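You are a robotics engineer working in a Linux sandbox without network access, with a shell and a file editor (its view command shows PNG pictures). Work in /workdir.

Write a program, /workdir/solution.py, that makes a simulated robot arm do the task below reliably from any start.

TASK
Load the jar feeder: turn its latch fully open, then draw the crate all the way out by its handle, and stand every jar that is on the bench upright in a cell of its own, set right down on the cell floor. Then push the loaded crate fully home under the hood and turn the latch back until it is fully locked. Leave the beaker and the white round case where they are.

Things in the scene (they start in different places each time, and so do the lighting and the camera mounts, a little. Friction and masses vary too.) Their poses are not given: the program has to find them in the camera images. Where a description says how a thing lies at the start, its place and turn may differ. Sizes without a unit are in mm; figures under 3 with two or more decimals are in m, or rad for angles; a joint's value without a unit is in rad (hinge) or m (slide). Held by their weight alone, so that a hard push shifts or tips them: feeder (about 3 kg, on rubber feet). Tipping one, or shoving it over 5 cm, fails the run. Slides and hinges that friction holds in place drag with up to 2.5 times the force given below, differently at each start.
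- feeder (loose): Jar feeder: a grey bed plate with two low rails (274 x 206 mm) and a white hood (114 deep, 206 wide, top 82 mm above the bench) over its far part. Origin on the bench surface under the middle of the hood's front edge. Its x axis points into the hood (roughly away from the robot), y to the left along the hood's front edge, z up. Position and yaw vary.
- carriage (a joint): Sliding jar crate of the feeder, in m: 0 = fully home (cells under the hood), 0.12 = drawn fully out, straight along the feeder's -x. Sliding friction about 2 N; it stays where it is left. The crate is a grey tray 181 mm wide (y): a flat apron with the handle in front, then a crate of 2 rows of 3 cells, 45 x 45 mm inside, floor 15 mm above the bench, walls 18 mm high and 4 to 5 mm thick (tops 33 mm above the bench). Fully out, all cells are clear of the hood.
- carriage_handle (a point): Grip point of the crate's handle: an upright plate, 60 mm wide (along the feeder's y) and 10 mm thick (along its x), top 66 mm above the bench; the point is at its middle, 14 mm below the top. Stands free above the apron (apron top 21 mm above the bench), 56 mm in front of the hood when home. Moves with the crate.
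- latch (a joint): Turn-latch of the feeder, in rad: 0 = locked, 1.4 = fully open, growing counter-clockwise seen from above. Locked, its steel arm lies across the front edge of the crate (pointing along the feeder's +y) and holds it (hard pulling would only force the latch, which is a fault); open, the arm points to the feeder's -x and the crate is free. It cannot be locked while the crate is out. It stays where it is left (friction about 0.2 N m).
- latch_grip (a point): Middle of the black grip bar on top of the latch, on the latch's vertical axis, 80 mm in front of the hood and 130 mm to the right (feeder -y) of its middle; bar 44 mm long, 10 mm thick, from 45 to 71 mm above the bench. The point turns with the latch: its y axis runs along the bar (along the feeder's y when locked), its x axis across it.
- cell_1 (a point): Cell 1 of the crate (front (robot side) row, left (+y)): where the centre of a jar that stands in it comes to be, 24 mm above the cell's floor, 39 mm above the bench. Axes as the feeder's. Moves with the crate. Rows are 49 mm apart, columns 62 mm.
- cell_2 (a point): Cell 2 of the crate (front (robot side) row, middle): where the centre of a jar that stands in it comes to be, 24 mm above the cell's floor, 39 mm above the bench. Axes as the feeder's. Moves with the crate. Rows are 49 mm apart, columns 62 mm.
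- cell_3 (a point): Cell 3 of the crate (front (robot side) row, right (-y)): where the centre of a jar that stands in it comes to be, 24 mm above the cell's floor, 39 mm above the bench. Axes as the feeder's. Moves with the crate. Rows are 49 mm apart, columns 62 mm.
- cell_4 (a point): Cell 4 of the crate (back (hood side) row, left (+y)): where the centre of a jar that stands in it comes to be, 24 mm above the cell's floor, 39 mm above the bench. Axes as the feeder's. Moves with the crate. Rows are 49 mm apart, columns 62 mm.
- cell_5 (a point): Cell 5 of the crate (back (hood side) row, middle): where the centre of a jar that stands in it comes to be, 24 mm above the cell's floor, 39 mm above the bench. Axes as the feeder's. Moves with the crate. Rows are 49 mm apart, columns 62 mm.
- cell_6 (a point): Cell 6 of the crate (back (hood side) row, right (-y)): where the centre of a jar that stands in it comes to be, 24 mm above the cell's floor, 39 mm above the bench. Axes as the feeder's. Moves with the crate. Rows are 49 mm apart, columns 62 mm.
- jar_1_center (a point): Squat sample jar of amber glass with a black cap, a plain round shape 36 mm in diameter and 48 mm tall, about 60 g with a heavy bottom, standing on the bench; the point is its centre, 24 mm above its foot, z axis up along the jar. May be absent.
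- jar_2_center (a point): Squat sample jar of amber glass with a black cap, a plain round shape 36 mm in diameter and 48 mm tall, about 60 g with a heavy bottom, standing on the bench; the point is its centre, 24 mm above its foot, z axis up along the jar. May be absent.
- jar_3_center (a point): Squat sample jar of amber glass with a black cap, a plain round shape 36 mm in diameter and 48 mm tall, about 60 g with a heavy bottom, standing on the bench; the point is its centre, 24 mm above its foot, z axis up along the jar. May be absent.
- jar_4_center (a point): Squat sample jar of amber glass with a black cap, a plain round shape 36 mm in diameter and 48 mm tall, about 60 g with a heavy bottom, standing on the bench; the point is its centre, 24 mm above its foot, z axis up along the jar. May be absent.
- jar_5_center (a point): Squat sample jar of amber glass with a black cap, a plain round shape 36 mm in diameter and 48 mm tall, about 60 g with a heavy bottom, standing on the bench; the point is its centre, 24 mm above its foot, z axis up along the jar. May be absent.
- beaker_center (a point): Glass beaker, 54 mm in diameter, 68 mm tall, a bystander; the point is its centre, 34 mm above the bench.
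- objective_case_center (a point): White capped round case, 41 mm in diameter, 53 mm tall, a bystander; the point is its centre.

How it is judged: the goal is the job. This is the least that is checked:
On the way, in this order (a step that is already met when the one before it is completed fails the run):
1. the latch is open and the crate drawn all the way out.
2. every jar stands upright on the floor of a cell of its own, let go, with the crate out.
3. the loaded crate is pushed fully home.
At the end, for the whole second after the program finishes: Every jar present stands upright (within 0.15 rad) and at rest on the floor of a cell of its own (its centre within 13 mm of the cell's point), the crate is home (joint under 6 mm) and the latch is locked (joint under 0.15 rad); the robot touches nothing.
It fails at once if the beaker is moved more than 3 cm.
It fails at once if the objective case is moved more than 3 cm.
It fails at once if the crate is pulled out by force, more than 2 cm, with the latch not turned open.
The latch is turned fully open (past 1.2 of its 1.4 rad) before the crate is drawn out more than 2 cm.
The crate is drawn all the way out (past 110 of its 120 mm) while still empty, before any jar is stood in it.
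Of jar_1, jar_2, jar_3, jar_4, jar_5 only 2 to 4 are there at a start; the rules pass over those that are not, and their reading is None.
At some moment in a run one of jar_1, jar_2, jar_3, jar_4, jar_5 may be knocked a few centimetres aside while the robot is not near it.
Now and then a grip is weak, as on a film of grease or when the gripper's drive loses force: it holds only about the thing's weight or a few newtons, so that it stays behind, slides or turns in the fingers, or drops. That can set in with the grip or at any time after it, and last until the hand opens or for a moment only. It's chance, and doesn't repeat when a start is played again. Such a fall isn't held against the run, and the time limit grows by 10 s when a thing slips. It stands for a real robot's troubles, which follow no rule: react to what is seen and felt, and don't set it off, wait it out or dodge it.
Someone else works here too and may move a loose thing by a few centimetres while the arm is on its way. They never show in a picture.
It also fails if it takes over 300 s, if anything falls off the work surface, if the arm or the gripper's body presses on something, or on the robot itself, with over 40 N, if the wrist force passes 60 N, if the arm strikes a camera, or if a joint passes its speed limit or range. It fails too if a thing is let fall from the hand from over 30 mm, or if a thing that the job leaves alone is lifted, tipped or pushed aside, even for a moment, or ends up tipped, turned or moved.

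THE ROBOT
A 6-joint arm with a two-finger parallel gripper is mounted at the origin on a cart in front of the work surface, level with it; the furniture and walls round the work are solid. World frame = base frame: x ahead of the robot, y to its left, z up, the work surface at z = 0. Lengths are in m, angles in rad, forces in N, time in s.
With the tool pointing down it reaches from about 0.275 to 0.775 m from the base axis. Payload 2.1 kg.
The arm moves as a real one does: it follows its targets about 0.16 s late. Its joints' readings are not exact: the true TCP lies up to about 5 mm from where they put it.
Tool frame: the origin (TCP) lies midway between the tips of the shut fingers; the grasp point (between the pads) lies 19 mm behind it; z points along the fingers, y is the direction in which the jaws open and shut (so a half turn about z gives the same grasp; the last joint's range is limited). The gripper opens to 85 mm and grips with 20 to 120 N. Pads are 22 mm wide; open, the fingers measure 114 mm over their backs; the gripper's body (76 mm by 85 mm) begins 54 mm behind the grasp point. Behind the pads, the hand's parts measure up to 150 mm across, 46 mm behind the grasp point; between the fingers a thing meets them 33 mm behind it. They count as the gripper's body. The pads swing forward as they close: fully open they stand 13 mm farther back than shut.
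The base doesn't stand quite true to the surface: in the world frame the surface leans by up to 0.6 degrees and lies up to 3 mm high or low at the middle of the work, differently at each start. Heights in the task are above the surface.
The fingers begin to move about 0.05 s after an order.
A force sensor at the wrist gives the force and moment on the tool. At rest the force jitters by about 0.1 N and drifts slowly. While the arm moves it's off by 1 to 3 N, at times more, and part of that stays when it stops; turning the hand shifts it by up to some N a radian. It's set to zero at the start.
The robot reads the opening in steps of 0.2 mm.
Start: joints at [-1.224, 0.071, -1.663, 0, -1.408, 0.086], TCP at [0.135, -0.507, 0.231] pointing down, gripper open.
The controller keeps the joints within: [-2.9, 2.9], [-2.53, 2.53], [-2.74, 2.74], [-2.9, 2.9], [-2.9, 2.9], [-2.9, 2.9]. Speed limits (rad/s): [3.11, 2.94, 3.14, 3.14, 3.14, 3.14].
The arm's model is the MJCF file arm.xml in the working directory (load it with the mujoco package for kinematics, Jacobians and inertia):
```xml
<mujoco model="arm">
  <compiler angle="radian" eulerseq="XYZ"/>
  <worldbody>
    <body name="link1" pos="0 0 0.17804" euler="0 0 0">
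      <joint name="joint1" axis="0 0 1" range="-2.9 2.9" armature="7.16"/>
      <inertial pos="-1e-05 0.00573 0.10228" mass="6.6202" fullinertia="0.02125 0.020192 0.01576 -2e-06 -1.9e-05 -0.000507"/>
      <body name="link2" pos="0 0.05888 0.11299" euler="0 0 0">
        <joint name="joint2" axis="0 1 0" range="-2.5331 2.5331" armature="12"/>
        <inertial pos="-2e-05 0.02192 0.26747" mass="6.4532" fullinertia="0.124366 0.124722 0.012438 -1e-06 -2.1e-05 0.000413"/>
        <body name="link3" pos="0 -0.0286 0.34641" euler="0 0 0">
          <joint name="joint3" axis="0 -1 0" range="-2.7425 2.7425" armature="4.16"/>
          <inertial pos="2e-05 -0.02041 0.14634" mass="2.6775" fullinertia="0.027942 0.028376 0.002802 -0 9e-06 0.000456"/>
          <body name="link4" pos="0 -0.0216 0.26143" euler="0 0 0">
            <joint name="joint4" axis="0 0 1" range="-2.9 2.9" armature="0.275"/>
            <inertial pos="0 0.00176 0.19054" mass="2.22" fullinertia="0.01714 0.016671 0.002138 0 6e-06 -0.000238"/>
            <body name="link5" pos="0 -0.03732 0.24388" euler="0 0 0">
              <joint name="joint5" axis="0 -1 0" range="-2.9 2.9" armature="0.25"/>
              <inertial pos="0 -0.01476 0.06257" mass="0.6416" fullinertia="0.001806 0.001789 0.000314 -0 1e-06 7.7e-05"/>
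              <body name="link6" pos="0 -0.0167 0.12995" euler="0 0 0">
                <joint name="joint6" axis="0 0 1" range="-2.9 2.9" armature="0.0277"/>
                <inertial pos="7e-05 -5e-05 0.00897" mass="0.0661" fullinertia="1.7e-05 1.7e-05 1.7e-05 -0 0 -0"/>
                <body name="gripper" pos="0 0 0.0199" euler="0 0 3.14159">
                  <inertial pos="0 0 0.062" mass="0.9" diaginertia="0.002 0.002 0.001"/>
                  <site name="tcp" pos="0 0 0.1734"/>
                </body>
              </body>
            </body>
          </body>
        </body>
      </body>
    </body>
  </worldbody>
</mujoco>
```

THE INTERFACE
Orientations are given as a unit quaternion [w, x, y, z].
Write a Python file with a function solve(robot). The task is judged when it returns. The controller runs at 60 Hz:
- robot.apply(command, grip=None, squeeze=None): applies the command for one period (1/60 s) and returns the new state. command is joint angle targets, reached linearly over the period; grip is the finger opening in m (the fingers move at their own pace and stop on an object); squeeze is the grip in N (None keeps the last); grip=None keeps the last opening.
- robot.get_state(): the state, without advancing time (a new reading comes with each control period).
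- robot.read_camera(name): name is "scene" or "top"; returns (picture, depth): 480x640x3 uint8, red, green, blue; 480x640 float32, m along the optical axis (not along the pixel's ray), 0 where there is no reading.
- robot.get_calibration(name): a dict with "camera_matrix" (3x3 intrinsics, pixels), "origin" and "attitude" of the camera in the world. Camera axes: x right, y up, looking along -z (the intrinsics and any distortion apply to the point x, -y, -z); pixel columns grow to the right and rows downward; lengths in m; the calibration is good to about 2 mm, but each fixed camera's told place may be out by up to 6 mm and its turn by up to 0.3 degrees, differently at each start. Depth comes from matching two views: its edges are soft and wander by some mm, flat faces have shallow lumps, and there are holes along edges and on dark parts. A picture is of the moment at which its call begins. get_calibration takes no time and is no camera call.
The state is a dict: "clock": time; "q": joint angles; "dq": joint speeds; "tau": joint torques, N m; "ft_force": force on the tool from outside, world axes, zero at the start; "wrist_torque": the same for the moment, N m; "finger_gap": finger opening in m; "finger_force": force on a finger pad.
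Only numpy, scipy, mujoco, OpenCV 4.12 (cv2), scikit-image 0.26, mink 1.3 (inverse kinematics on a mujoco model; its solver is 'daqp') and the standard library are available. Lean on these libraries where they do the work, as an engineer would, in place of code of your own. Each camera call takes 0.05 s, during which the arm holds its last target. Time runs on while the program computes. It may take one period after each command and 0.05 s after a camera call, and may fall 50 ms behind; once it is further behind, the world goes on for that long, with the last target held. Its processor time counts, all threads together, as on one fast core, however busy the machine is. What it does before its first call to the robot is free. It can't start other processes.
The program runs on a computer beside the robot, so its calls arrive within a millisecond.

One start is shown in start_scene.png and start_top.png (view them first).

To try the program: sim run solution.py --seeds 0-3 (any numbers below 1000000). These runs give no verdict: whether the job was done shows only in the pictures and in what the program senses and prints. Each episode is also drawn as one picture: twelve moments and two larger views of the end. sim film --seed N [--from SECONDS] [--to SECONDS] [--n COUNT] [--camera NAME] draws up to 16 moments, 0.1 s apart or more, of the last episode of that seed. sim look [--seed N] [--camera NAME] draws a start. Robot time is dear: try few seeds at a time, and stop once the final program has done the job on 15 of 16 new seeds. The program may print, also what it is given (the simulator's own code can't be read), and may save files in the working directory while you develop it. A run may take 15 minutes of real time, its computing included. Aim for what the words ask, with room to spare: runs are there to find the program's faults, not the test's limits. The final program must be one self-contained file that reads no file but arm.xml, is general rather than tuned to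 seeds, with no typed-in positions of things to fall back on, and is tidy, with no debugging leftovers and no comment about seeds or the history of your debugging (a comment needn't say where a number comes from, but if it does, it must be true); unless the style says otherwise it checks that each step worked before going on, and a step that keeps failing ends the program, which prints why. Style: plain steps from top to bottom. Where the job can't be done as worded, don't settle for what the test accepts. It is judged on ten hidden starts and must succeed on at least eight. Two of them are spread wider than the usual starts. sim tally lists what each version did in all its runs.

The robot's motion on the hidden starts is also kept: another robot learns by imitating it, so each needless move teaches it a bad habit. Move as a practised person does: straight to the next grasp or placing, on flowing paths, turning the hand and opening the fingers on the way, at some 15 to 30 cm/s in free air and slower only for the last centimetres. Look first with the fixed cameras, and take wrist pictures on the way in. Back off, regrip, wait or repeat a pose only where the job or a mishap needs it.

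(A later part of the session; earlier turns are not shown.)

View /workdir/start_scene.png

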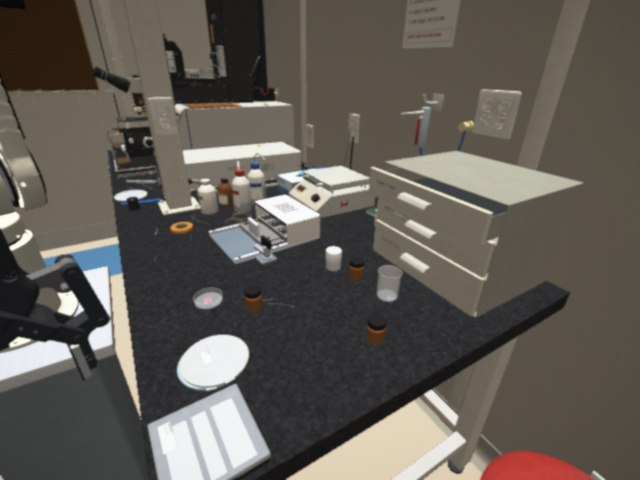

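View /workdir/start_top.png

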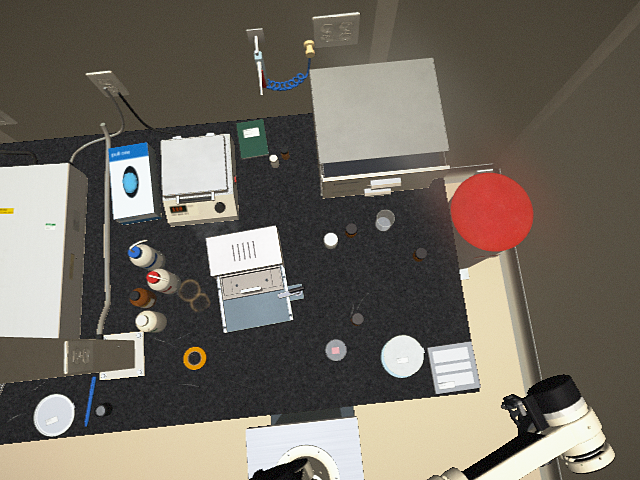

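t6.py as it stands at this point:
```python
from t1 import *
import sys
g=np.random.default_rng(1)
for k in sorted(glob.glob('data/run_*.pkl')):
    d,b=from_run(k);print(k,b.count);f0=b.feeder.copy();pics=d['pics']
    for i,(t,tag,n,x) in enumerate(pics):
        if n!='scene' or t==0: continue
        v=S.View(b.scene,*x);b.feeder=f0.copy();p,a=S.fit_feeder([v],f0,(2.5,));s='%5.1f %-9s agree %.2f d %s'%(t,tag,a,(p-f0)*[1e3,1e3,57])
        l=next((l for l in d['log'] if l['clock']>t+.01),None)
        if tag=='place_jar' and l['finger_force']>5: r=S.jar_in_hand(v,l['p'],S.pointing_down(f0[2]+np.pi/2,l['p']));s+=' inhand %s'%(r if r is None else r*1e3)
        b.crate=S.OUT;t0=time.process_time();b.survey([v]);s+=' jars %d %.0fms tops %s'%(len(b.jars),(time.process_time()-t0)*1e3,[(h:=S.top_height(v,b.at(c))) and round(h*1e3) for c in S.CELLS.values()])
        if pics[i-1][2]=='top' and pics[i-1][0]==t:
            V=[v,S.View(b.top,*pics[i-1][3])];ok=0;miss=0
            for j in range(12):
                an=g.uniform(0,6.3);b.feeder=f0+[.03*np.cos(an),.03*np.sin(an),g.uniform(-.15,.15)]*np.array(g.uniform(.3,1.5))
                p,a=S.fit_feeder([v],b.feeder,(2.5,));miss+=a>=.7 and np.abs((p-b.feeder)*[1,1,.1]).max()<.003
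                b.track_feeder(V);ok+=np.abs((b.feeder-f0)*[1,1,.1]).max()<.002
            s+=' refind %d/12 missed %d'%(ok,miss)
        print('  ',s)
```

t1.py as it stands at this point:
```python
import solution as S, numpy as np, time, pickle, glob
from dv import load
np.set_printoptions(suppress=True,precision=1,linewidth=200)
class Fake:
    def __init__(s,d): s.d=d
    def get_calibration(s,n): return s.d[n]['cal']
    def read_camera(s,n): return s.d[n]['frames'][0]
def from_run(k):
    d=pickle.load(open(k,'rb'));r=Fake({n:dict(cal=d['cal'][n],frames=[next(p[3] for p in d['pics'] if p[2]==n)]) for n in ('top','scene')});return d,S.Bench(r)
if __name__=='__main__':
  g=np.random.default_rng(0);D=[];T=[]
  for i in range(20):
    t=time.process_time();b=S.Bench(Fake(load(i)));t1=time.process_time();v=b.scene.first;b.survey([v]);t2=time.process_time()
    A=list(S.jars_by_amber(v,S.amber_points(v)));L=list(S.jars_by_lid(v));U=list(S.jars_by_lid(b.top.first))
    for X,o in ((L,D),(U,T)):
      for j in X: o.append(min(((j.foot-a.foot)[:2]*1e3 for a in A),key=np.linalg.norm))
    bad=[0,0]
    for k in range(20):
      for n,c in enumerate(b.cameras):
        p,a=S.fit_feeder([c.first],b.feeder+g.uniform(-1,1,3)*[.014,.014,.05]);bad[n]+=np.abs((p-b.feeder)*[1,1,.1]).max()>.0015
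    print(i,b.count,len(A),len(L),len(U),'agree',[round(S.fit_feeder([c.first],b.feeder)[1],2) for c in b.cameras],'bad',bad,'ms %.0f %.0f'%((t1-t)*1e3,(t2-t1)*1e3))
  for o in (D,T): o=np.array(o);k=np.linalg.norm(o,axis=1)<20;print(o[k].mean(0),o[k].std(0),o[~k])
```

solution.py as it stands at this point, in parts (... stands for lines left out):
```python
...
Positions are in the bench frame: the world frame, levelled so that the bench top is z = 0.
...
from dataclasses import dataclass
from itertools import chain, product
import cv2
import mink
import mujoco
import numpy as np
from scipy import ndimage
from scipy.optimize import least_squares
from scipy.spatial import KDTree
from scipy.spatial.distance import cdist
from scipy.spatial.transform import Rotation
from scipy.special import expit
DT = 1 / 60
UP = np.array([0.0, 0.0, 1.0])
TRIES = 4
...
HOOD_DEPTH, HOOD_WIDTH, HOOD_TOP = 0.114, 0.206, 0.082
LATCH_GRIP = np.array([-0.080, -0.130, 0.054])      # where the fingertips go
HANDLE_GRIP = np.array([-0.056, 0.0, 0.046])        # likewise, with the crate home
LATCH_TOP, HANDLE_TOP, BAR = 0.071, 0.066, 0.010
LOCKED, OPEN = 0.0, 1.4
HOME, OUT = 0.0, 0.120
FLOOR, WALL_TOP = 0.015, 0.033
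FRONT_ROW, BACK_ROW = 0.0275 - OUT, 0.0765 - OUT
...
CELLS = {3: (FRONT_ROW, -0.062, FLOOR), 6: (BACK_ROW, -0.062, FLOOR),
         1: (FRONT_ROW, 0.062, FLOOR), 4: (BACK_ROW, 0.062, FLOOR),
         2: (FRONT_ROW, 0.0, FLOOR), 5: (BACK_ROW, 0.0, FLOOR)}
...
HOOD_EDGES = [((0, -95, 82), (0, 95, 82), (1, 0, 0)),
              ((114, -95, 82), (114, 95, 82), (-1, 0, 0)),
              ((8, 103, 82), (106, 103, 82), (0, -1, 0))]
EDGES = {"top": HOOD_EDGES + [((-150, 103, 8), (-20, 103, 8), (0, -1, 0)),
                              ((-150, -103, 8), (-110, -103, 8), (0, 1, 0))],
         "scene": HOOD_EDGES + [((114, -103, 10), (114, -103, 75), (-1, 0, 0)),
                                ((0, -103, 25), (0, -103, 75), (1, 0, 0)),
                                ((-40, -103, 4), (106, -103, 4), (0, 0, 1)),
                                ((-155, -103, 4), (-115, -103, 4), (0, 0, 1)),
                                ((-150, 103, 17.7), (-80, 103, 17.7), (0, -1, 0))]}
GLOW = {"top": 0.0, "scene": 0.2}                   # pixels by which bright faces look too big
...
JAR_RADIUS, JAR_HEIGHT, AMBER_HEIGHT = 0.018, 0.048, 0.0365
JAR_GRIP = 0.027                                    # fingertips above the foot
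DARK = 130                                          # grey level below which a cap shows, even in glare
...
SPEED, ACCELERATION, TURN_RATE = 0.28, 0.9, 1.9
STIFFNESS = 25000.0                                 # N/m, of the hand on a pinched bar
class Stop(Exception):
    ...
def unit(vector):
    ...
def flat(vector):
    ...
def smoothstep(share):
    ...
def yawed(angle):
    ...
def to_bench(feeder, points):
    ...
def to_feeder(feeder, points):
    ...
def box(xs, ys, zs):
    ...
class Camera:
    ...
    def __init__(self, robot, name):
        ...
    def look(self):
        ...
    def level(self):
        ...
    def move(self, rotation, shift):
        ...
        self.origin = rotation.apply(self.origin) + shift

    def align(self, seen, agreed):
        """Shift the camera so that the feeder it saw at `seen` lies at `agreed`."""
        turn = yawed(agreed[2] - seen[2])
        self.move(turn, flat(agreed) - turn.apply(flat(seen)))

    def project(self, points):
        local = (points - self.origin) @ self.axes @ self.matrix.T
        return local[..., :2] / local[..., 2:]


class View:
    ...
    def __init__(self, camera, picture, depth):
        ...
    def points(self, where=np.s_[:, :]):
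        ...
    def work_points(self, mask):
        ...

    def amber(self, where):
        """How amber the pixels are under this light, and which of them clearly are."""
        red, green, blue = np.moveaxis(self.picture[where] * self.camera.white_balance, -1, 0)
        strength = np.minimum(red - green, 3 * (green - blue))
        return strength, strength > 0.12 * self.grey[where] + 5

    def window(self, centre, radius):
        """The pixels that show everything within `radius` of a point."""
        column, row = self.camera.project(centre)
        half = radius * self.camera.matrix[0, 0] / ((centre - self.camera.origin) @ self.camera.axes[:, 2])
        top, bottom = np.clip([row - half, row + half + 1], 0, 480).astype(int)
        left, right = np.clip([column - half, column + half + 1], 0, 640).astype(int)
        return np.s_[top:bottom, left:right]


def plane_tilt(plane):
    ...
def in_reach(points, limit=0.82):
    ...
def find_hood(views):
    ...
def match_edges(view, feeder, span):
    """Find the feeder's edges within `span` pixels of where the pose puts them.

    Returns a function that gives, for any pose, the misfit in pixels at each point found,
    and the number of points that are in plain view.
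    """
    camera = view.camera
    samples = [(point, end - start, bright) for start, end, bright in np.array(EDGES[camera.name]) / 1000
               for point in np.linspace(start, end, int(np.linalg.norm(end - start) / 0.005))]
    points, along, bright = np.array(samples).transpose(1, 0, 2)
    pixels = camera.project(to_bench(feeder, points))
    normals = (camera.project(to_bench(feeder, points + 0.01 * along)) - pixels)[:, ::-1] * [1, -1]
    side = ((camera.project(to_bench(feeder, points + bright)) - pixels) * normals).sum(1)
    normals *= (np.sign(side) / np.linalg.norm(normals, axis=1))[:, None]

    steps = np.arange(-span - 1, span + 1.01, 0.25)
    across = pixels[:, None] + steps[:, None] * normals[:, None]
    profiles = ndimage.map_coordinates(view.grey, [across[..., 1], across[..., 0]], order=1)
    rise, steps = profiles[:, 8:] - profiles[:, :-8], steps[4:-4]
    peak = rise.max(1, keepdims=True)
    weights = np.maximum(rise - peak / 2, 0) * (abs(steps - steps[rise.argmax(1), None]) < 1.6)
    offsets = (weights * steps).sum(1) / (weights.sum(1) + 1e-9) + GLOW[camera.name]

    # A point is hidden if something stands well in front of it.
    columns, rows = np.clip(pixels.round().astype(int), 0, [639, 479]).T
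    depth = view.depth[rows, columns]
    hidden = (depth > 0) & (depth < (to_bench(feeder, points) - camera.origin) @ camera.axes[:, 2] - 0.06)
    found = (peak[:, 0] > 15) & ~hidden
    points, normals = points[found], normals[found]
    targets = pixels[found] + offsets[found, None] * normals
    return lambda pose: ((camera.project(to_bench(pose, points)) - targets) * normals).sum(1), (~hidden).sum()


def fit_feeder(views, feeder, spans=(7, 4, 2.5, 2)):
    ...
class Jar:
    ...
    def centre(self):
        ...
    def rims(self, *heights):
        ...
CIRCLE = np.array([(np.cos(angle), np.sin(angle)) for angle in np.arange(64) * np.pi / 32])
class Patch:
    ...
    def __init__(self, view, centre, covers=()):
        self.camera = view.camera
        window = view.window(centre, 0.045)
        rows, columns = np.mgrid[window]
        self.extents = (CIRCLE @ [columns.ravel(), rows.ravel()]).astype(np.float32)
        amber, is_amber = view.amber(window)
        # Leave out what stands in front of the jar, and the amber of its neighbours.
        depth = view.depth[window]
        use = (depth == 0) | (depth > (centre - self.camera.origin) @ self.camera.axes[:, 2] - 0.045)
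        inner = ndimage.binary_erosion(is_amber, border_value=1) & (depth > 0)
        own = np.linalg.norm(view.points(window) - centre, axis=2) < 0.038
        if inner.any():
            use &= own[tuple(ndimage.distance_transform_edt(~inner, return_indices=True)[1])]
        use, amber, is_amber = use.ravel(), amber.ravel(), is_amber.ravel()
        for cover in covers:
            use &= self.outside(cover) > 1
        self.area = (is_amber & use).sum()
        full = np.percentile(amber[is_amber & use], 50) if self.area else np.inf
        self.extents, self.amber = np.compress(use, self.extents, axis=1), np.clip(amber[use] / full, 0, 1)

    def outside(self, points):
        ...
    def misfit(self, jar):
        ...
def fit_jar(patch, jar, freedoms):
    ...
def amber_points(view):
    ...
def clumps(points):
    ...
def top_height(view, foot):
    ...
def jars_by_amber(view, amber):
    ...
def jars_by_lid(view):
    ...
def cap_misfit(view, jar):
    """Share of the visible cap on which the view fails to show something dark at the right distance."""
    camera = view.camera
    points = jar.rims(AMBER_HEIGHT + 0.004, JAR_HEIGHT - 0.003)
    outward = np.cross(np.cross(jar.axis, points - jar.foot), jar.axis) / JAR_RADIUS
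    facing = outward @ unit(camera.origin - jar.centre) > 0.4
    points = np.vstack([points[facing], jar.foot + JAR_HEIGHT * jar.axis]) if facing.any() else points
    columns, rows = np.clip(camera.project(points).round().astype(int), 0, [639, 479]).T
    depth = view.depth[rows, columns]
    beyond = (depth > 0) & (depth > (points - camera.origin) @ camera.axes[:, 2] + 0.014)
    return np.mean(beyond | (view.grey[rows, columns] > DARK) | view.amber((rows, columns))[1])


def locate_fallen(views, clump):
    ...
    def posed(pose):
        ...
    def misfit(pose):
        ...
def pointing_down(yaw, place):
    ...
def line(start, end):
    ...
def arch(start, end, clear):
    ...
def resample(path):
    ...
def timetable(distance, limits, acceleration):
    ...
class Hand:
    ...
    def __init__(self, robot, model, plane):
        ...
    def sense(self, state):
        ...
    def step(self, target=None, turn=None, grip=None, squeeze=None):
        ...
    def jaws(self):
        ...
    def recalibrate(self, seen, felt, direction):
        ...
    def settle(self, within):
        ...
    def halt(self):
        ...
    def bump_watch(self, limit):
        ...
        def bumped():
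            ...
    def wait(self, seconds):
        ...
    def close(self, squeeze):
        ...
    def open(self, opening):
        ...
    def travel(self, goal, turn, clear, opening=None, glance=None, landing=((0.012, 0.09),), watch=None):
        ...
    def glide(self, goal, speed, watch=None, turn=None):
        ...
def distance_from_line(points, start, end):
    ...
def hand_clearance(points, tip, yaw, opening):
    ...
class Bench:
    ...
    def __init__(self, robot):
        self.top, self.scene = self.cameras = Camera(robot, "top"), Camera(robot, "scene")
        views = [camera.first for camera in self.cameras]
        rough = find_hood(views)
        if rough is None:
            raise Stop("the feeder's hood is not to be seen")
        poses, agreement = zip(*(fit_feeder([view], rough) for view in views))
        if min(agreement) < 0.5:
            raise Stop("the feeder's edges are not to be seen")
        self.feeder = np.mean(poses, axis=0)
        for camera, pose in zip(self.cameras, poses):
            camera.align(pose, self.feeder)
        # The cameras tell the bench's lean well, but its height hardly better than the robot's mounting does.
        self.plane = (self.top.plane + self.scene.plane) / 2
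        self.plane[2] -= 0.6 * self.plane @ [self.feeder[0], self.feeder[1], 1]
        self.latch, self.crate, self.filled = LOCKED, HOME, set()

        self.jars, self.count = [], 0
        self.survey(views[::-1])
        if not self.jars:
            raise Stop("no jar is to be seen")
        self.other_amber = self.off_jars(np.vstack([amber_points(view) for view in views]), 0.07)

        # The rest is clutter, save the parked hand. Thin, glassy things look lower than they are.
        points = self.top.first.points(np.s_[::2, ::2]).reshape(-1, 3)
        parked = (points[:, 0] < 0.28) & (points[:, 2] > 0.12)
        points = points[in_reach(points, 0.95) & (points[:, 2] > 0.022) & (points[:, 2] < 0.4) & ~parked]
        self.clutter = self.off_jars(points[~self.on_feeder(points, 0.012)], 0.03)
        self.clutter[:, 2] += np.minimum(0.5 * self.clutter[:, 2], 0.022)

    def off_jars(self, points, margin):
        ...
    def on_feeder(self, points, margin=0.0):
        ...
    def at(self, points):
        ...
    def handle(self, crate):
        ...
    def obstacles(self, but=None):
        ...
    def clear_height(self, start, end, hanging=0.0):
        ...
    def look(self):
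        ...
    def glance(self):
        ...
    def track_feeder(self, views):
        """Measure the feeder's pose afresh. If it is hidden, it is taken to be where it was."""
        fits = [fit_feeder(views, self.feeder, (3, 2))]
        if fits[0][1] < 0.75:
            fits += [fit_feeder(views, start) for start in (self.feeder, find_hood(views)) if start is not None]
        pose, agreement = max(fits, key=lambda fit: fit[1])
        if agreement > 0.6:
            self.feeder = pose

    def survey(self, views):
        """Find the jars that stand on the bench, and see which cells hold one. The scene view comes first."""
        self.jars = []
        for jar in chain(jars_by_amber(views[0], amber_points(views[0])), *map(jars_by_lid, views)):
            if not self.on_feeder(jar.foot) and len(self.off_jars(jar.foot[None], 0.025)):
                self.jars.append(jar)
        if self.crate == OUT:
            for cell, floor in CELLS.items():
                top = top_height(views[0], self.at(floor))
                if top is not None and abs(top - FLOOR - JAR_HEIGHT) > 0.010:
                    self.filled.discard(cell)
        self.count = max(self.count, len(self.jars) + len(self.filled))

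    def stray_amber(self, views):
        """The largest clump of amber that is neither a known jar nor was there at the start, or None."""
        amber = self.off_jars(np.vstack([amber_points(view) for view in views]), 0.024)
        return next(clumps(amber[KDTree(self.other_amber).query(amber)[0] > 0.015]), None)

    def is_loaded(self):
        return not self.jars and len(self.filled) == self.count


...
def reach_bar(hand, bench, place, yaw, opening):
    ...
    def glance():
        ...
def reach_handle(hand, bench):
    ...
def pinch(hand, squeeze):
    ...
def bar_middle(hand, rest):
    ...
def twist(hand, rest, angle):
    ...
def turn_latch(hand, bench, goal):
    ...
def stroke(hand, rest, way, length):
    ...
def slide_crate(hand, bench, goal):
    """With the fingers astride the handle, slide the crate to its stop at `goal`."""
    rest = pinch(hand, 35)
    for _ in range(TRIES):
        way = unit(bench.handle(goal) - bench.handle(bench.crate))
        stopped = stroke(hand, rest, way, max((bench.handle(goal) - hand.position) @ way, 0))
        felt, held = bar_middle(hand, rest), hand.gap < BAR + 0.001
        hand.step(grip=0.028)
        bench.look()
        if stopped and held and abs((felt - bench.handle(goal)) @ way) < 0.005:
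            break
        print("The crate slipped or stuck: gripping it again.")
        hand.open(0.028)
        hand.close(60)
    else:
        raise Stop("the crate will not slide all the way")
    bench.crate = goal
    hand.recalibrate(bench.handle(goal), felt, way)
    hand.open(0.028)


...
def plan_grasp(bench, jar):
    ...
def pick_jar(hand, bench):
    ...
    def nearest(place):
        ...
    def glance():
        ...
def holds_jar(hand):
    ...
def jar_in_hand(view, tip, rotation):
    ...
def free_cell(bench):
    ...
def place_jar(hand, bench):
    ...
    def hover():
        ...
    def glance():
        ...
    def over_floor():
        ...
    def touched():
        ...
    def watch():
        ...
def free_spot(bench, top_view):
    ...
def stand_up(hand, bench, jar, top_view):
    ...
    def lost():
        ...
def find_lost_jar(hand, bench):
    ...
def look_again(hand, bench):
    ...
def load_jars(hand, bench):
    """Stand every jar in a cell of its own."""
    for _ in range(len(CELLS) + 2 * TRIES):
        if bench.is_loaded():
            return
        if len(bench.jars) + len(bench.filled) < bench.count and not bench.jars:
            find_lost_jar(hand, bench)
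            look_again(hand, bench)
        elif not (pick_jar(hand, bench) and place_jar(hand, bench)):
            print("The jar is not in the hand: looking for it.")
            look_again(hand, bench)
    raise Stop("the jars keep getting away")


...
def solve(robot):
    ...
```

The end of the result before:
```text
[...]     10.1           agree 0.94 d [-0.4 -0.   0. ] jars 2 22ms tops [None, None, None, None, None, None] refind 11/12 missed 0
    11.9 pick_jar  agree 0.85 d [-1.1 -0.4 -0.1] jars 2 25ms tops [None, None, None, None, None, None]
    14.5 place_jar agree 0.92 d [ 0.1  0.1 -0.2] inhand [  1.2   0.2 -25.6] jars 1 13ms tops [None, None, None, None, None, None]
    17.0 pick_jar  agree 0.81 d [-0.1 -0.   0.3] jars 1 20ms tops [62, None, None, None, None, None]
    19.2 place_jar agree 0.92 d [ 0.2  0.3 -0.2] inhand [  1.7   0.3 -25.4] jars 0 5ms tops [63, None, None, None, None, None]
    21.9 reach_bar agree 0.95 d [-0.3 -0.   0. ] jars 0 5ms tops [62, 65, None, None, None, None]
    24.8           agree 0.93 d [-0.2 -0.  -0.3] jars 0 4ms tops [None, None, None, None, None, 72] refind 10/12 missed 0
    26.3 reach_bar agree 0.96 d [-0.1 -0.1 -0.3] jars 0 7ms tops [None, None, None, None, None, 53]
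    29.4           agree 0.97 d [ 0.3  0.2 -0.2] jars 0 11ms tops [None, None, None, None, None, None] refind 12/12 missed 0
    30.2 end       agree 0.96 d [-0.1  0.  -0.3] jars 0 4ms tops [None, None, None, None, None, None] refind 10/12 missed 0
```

```bash
cd /workdir; python - <<'E'
exec(open('ed.py').read())
rep('''    def window(self, centre''','''    def beyond(self, point):
        """How far past the point the camera sees; negative if something hides it."""
        depth = self.depth[self.window(point, 0.005)]
        depth = depth[depth > 0]
        return np.median(depth) - self.camera.distance(point) if depth.size else -np.inf

    def window(self, centre''')
rep('''    def project(self, points):''','''    def distance(self, points):
        """Distance along the optical axis."""
        return (points - self.origin) @ self.axes[:, 2]

    def project(self, points):''')
rep("((centre - self.camera.origin) @ self.camera.axes[:, 2])","self.camera.distance(centre)")
rep("(centre - self.camera.origin) @ self.camera.axes[:, 2]","self.camera.distance(centre)")
rep("(to_bench(feeder, points) - camera.origin) @ camera.axes[:, 2]","camera.distance(to_bench(feeder, points))")
rep("(points - camera.origin) @ camera.axes[:, 2]","camera.distance(points)")
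between("        fits = [fit_feeder(views, self.feeder, (3, 2))]","    def stray_amber",'''        best = fit_feeder(views, self.feeder, (3, 2))
        for shift in sorted(box(*[np.arange(-2, 3) * 0.025] * 2, [0]), key=np.linalg.norm):
            if best[1] > 0.75:
                break
            best = max(best, fit_feeder(views, self.feeder + shift), key=lambda fit: fit[1])
        if best[1] > 0.6:
            self.feeder = best[0]

    def survey(self, views):
        """Find the jars that stand on the bench, and check those in the cells. The scene view comes first."""
        scene = views[0]
        hidden = [jar for jar in self.jars if scene.beyond(jar.foot + JAR_HEIGHT * UP) < -0.05]
        self.jars = []
        for jar in chain(jars_by_amber(scene, amber_points(scene)), *map(jars_by_lid, views), hidden):
            if not self.on_feeder(jar.foot) and len(self.off_jars(jar.foot[None], 0.025)):
                self.jars.append(jar)
        for cell in list(self.filled) if self.crate == OUT else []:
            floor = self.at(CELLS[cell])
            missing = scene.beyond(floor + JAR_HEIGHT * UP) > 0.04
            too_high = (top_height(scene, floor) or 0) > FLOOR + JAR_HEIGHT + 0.010
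            if missing or too_high:
                self.filled.remove(cell)

''')
rep("self.jars, self.count = [], 0\n        self.survey(views[::-1])\n","self.jars = []\n        self.survey(views[::-1])\n        self.count = len(self.jars)\n")
rep("len(self.filled) == self.count","len(self.filled) >= self.count")
rep("        if len(bench.jars) + len(bench.filled) < bench.count and not bench.jars:","        if not bench.jars:")
rep('''    rest = pinch(hand, 35)
''','''    rest = pinch(hand, 35)
    way = unit(bench.handle(goal) - bench.handle(bench.crate))
    bench.crate = None
''') if 0 else None
save()
E
export OMP_NUM_THREADS=1 OPENBLAS_NUM_THREADS=1; python t6.py | grep -o "refind.*" | sort | uniq -c
cat > t7.py <<'E'
from t1 import *
import mujoco
class K:
    def __init__(s): s.q=np.array([-1.224,.071,-1.663,0,-1.408,.086]);s.Q=[];s.g=.085
    def get_state(s): return dict(q=s.q,finger_gap=s.g,ft_force=np.zeros(3),wrist_torque=np.zeros(3),finger_force=0)
    def apply(s,q,g=None,sq=None):
        s.q=q;s.Q.append(q)
        if g is not None: s.g=max(g,.036)
        return s.get_state()
g=np.random.default_rng(0);m=mujoco.MjModel.from_xml_path('arm.xml')
for i in range(20):
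  b=S.Bench(Fake(load(i)));b.jars=[];b.crate=S.OUT
  for k in range(3):
    r=K();h=S.Hand(r,m,b.plane);a=g.uniform(-3.14,3.14);j=S.Jar(np.array([g.uniform(.35,.65),g.uniform(-.4,.2),.018]),np.array([np.cos(a),np.sin(a),0]))
    ax=[];op=h.open;cl=h.close
    h.close=lambda s:(cl(s),ax.append(h.turn.inv().apply(j.axis)))
    h.open=lambda s:(ax.append(h.turn.apply(ax[0])),ax.append(h.target),op(s))
    try: S.stand_up(h,b,j,b.top.first);h.travel(*h.start,.1)
    except S.Stop as e: print('STOP',e)
    Q=np.array(r.Q);print(i,'axis z %.2f'%ax[1][2],ax[2]*1e3,'q',abs(Q).max(0),'q5 %.2f'%Q[:,4].max(),'dq',abs(np.diff(Q,axis=0)).max(0)*60,len(Q)//60)
E
python t7.py
```

```text
      2 refind 10/12 missed 0
     11 refind 11/12 missed 0
     12 refind 12/12 missed 0
      1 refind 8/12 missed 0
      2 refind 9/12 missed 0
0 axis z 0.93 [ 569.9 -132.1   13. ] q [1.2 1.  1.9 1.  1.7 2.3] q5 -1.01 dq [0.6 0.6 0.5 0.9 0.5 1.5] 14
0 axis z 0.93 [ 569.9 -132.1   23.9] q [1.2 1.  2.1 1.  1.7 1.6] q5 -1.07 dq [0.7 0.6 0.5 0.9 0.5 1.6] 15
0 axis z 0.93 [ 569.9 -132.1   13. ] q [1.2 1.  1.9 1.  1.7 2.3] q5 -1.02 dq [0.6 0.6 0.5 0.9 0.5 2.2] 14
1 axis z 0.93 [ 578.2 -151.6   13. ] q [1.2 1.  1.9 1.  1.7 1.6] q5 -1.14 dq [0.6 0.6 0.5 0.9 0.5 2.3] 14
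1 axis z 0.93 [ 578.2 -151.6   13. ] q [1.2 1.  2.4 1.  1.7 1.6] q5 -0.95 dq [0.9 0.7 0.8 0.9 0.7 0.9] 15
1 axis z 0.93 [ 578.2 -151.6   13. ] q [1.2 1.  1.9 1.  1.7 1.6] q5 -1.04 dq [0.6 0.6 0.5 0.9 0.5 1.9] 15
2 axis z 0.93 [ 531.7 -141.5   13. ] q [1.2 0.9 2.  1.  1.7 2.4] q5 -1.06 dq [0.6 0.6 0.4 0.9 0.6 1.7] 14
2 axis z 0.93 [ 531.7 -141.5   13. ] q [1.2 0.9 2.  1.  1.7 1.6] q5 -0.97 dq [0.6 0.6 0.5 0.9 0.6 1.8] 15
2 axis z 0.93 [ 531.7 -141.5   23.9] q [1.2 0.9 2.3 1.  1.7 2.4] q5 -1.02 dq [0.8 0.7 0.6 0.9 0.6 1.2] 15
3 axis z 0.93 [ 568.6 -212.9   23.9] q [1.2 1.  2.1 1.  1.7 1.6] q5 -1.00 dq [0.7 0.6 0.5 0.9 0.5 1.6] 14
3 axis z 0.93 [ 568.6 -212.9   13. ] q [1.2 1.  1.9 1.  1.7 2.3] q5 -0.97 dq [0.6 0.6 0.5 0.9 0.6 1.5] 13
3 axis z 0.93 [ 568.6 -212.9   13. ] q [1.2 1.  1.9 1.  1.7 1.6] q5 -0.96 dq [0.6 0.6 0.7 0.9 0.6 1. ] 13
4 axis z 0.93 [ 517.9 -196.9   23.9] q [1.2 0.9 2.  1.  1.7 2.4] q5 -1.15 dq [0.7 0.6 0.7 0.9 0.5 1.9] 15
4 axis z 0.93 [ 517.9 -196.9   13. ] q [1.2 0.9 1.9 1.  1.7 2.4] q5 -1.02 dq [0.6 0.6 0.4 0.9 0.5 1.9] 14
4 axis z 0.93 [ 517.9 -196.9   13. ] q [1.2 0.9 2.  1.  1.7 2.4] q5 -0.96 dq [0.6 0.6 0.5 0.9 0.6 2.1] 13
5 axis z 0.93 [ 563.1 -142.9   13. ] q [1.2 1.  2.3 1.  1.7 1.6] q5 -0.92 dq [0.8 0.7 0.8 0.9 0.7 1.6] 14
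5 axis z 0.93 [ 563.1 -142.9   23.9] q [1.2 1.  2.  1.  1.7 1.6] q5 -1.06 dq [0.7 0.6 0.5 0.9 0.5 1.7] 15
5 axis z 0.93 [ 563.1 -142.9   13. ] q [1.2 1.  1.9 1.  1.7 2.4] q5 -1.17 dq [0.6 0.6 0.6 0.9 0.6 1.8] 15
6 axis z 0.93 [ 497.8 -242.6   13. ] q [1.2 0.9 2.1 1.  1.7 2.4] q5 -0.93 dq [0.6 0.6 0.5 0.9 0.6 2. ] 14
6 axis z 0.93 [ 497.8 -242.6   13. ] q [1.2 0.9 1.9 1.  1.7 1.7] q5 -0.98 dq [0.6 0.6 0.4 0.9 0.5 2.4] 13
6 axis z 0.93 [ 497.8 -242.6   13. ] q [1.2 0.9 1.9 1.  1.7 2.4] q5 -1.00 dq [0.6 0.6 0.4 0.9 0.5 1.7] 13
7 axis z 0.93 [ 584.5 -132.8   23.9] q [1.2 1.  2.2 1.  1.7 2.3] q5 -0.99 dq [0.7 0.6 0.7 0.9 0.6 2.2] 14
7 axis z 0.93 [ 584.5 -132.8   13. ] q [1.2 1.  1.9 1.  1.7 1.6] q5 -1.08 dq [0.6 0.6 0.5 0.9 0.6 2. ] 15
7 axis z 0.93 [ 584.5 -132.8   23.9] q [1.2 1.  2.2 1.  1.7 1.6] q5 -1.02 dq [0.7 0.6 0.6 0.9 0.6 1.6] 15
8 axis z 0.93 [534.2 -89.6  13. ] q [1.2 0.9 2.  1.  1.7 2.4] q5 -1.11 dq [0.6 0.6 0.6 0.9 0.6 1.9] 15
8 axis z 0.93 [534.2 -89.6  23.9] q [1.2 0.9 2.1 1.  1.7 2.4] q5 -1.07 dq [0.7 0.6 0.6 0.9 0.5 2.4] 15
8 axis z 0.93 [534.2 -89.6  23.9] q [1.2 0.9 2.2 1.  1.7 1.7] q5 -1.00 dq [0.7 0.6 0.6 0.9 0.6 1.6] 14
9 axis z 0.93 [575.9 -97.1  23.9] q [1.2 1.  2.1 1.  1.7 2.3] q5 -1.04 dq [0.7 0.6 0.5 0.9 0.5 2.3] 15
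9 axis z 0.93 [575.9 -97.1  13. ] q [1.2 1.  2.  1.  1.7 2.3] q5 -1.03 dq [0.6 0.6 0.5 0.9 0.5 2.1] 15
9 axis z 0.93 [575.9 -97.1  13. ] q [1.2 1.  2.4 1.  1.7 1.7] q5 -0.94 dq [0.9 0.7 0.8 0.9 0.7 1.6] 15
10 axis z 0.93 [ 556.2 -163.4   13. ] q [1.2 1.  1.9 1.  1.7 1.6] q5 -1.18 dq [0.6 0.6 0.8 0.9 0.5 2.3] 14
10 axis z 0.93 [ 556.2 -163.4   13. ] q [1.2 1.  2.1 1.  1.7 1.7] q5 -1.09 dq [0.7 0.6 0.7 0.9 0.5 0.9] 16
10 axis z 0.93 [ 556.2 -163.4   23.9] q [1.2 1.  2.  1.  1.7 1.6] q5 -1.12 dq [0.7 0.6 0.6 0.9 0.5 1.7] 16
11 axis z 0.93 [ 556.7 -214.8   13. ] q [1.2 1.  1.9 1.  1.7 1.7] q5 -0.97 dq [0.6 0.6 0.5 0.9 0.5 2.1] 13
11 axis z 0.93 [ 556.7 -214.8   13. ] q [1.2 1.  1.9 1.  1.7 1.7] q5 -1.08 dq [0.6 0.6 0.5 0.9 0.5 1.8] 13
11 axis z 0.93 [ 556.7 -214.8   13. ] q [1.2 1.  2.2 1.  1.7 2.3] q5 -0.97 dq [0.8 0.6 0.6 0.9 0.5 1.6] 15
12 axis z 0.93 [ 524.5 -191.6   23.9] q [1.2 0.9 2.  1.  1.7 1.7] q5 -1.02 dq [0.6 0.6 0.5 0.9 0.5 1.7] 14
12 axis z 0.93 [ 524.5 -191.6   13. ] q [1.2 0.9 1.9 1.  1.7 1.7] q5 -1.09 dq [0.6 0.6 0.5 0.9 0.6 2.2] 14
12 axis z 0.93 [ 524.5 -191.6   13. ] q [1.2 0.9 2.2 1.  1.7 2. ] q5 -0.96 dq [0.8 0.6 0.6 0.9 0.6 1. ] 15
13 axis z 0.93 [491.9 -80.   13. ] q [1.2 0.8 2.1 1.  1.7 1.7] q5 -1.13 dq [0.7 0.7 0.7 0.9 0.6 2.4] 14
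13 axis z 0.93 [491.9 -80.   23.9] q [1.2 0.8 2.2 1.  1.7 2.5] q5 -1.02 dq [0.8 0.7 0.6 0.9 0.6 2.4] 15
13 axis z 0.93 [491.9 -80.   13. ] q [1.2 0.8 2.1 1.  1.7 2.5] q5 -0.96 dq [0.7 0.7 0.5 0.9 0.6 1.5] 13
14 axis z 0.93 [ 485.1 -227.3   13. ] q [1.2 0.9 1.9 1.  1.7 1.7] q5 -0.94 dq [0.6 0.6 0.4 0.9 0.6 2.2] 13
14 axis z 0.93 [ 485.1 -227.3   23.9] q [1.2 0.9 2.  1.  1.7 2.4] q5 -1.02 dq [0.6 0.6 0.5 0.9 0.6 2.2] 14
14 axis z 0.93 [ 485.1 -227.3   13. ] q [1.2 0.9 1.9 1.  1.7 1.7] q5 -0.97 dq [0.6 0.6 0.4 0.9 0.6 1.8] 13
15 axis z 0.93 [ 527.6 -144.1   23.9] q [1.2 0.9 2.  1.  1.7 2.4] q5 -1.09 dq [0.6 0.6 0.5 0.9 0.6 2.1] 15
15 axis z 0.93 [ 527.6 -144.1   13. ] q [1.2 0.9 2.1 1.  1.7 1.6] q5 -0.93 dq [0.7 0.6 0.6 0.9 0.6 1.8] 14
15 axis z 0.93 [ 527.6 -144.1   13. ] q [1.2 0.9 2.  1.  1.7 2.4] q5 -1.14 dq [0.6 0.7 0.9 0.9 0.6 1.3] 14
16 axis z 0.93 [ 550.5 -199.    13. ] q [1.2 1.  1.9 1.  1.7 2.3] q5 -1.18 dq [0.6 0.7 1.  0.9 0.5 1.7] 14
16 axis z 0.93 [ 550.5 -199.    23.9] q [1.2 1.  2.2 1.  1.7 1.7] q5 -1.01 dq [0.8 0.6 0.6 0.9 0.6 1. ] 15
16 axis z 0.93 [ 550.5 -199.    13. ] q [1.2 1.  1.9 1.  1.7 1.7] q5 -0.99 dq [0.6 0.6 0.5 0.9 0.5 2.3] 13
17 axis z 0.93 [ 561.9 -192.2   23.9] q [1.2 1.  2.2 1.  1.7 2.3] q5 -0.99 dq [0.7 0.6 0.6 0.9 0.6 1.2] 14
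17 axis z 0.93 [ 561.9 -192.2   13. ] q [1.2 1.  2.4 1.  1.7 1.6] q5 -0.92 dq [0.9 0.7 0.7 0.9 0.7 1.2] 15
17 axis z 0.93 [ 561.9 -192.2   13. ] q [1.2 1.  2.1 1.  1.7 1.6] q5 -0.93 dq [0.6 0.6 0.5 0.9 0.6 1.9] 14
18 axis z 0.93 [ 546.7 -194.7   23.9] q [1.2 1.  2.  1.  1.7 2.4] q5 -1.14 dq [0.6 0.6 0.6 0.9 0.6 2.3] 15
18 axis z 0.93 [ 546.7 -194.7   23.9] q [1.2 1.  2.3 1.  1.7 2.4] q5 -0.97 dq [0.8 0.6 0.6 0.9 0.6 2.5] 15
18 axis z 0.93 [ 546.7 -194.7   13. ] q [1.2 1.  2.  1.  1.7 1.6] q5 -0.94 dq [0.6 0.6 0.4 0.9 0.6 1.9] 13
19 axis z 0.93 [ 507.5 -236.    13. ] q [1.2 0.9 1.9 1.  1.7 1.6] q5 -0.95 dq [0.6 0.6 0.4 0.9 0.6 2.1] 13
19 axis z 0.93 [ 507.5 -236.    23.9] q [1.2 0.9 2.  1.  1.7 1.6] q5 -1.05 dq [0.6 0.6 0.5 0.9 0.5 1.4] 14
19 axis z 0.93 [ 507.5 -236.    23.9] q [1.2 0.9 2.  1.  1.7 1.6] q5 -1.07 dq [0.6 0.6 0.5 0.9 0.5 1.5] 15
/workdir/solution.py:603: RuntimeWarning: divide by zero encountered in scalar divide
  blend = smoothstep((time - times[last]) / min(0.3, times[-1] - times[last]))
```

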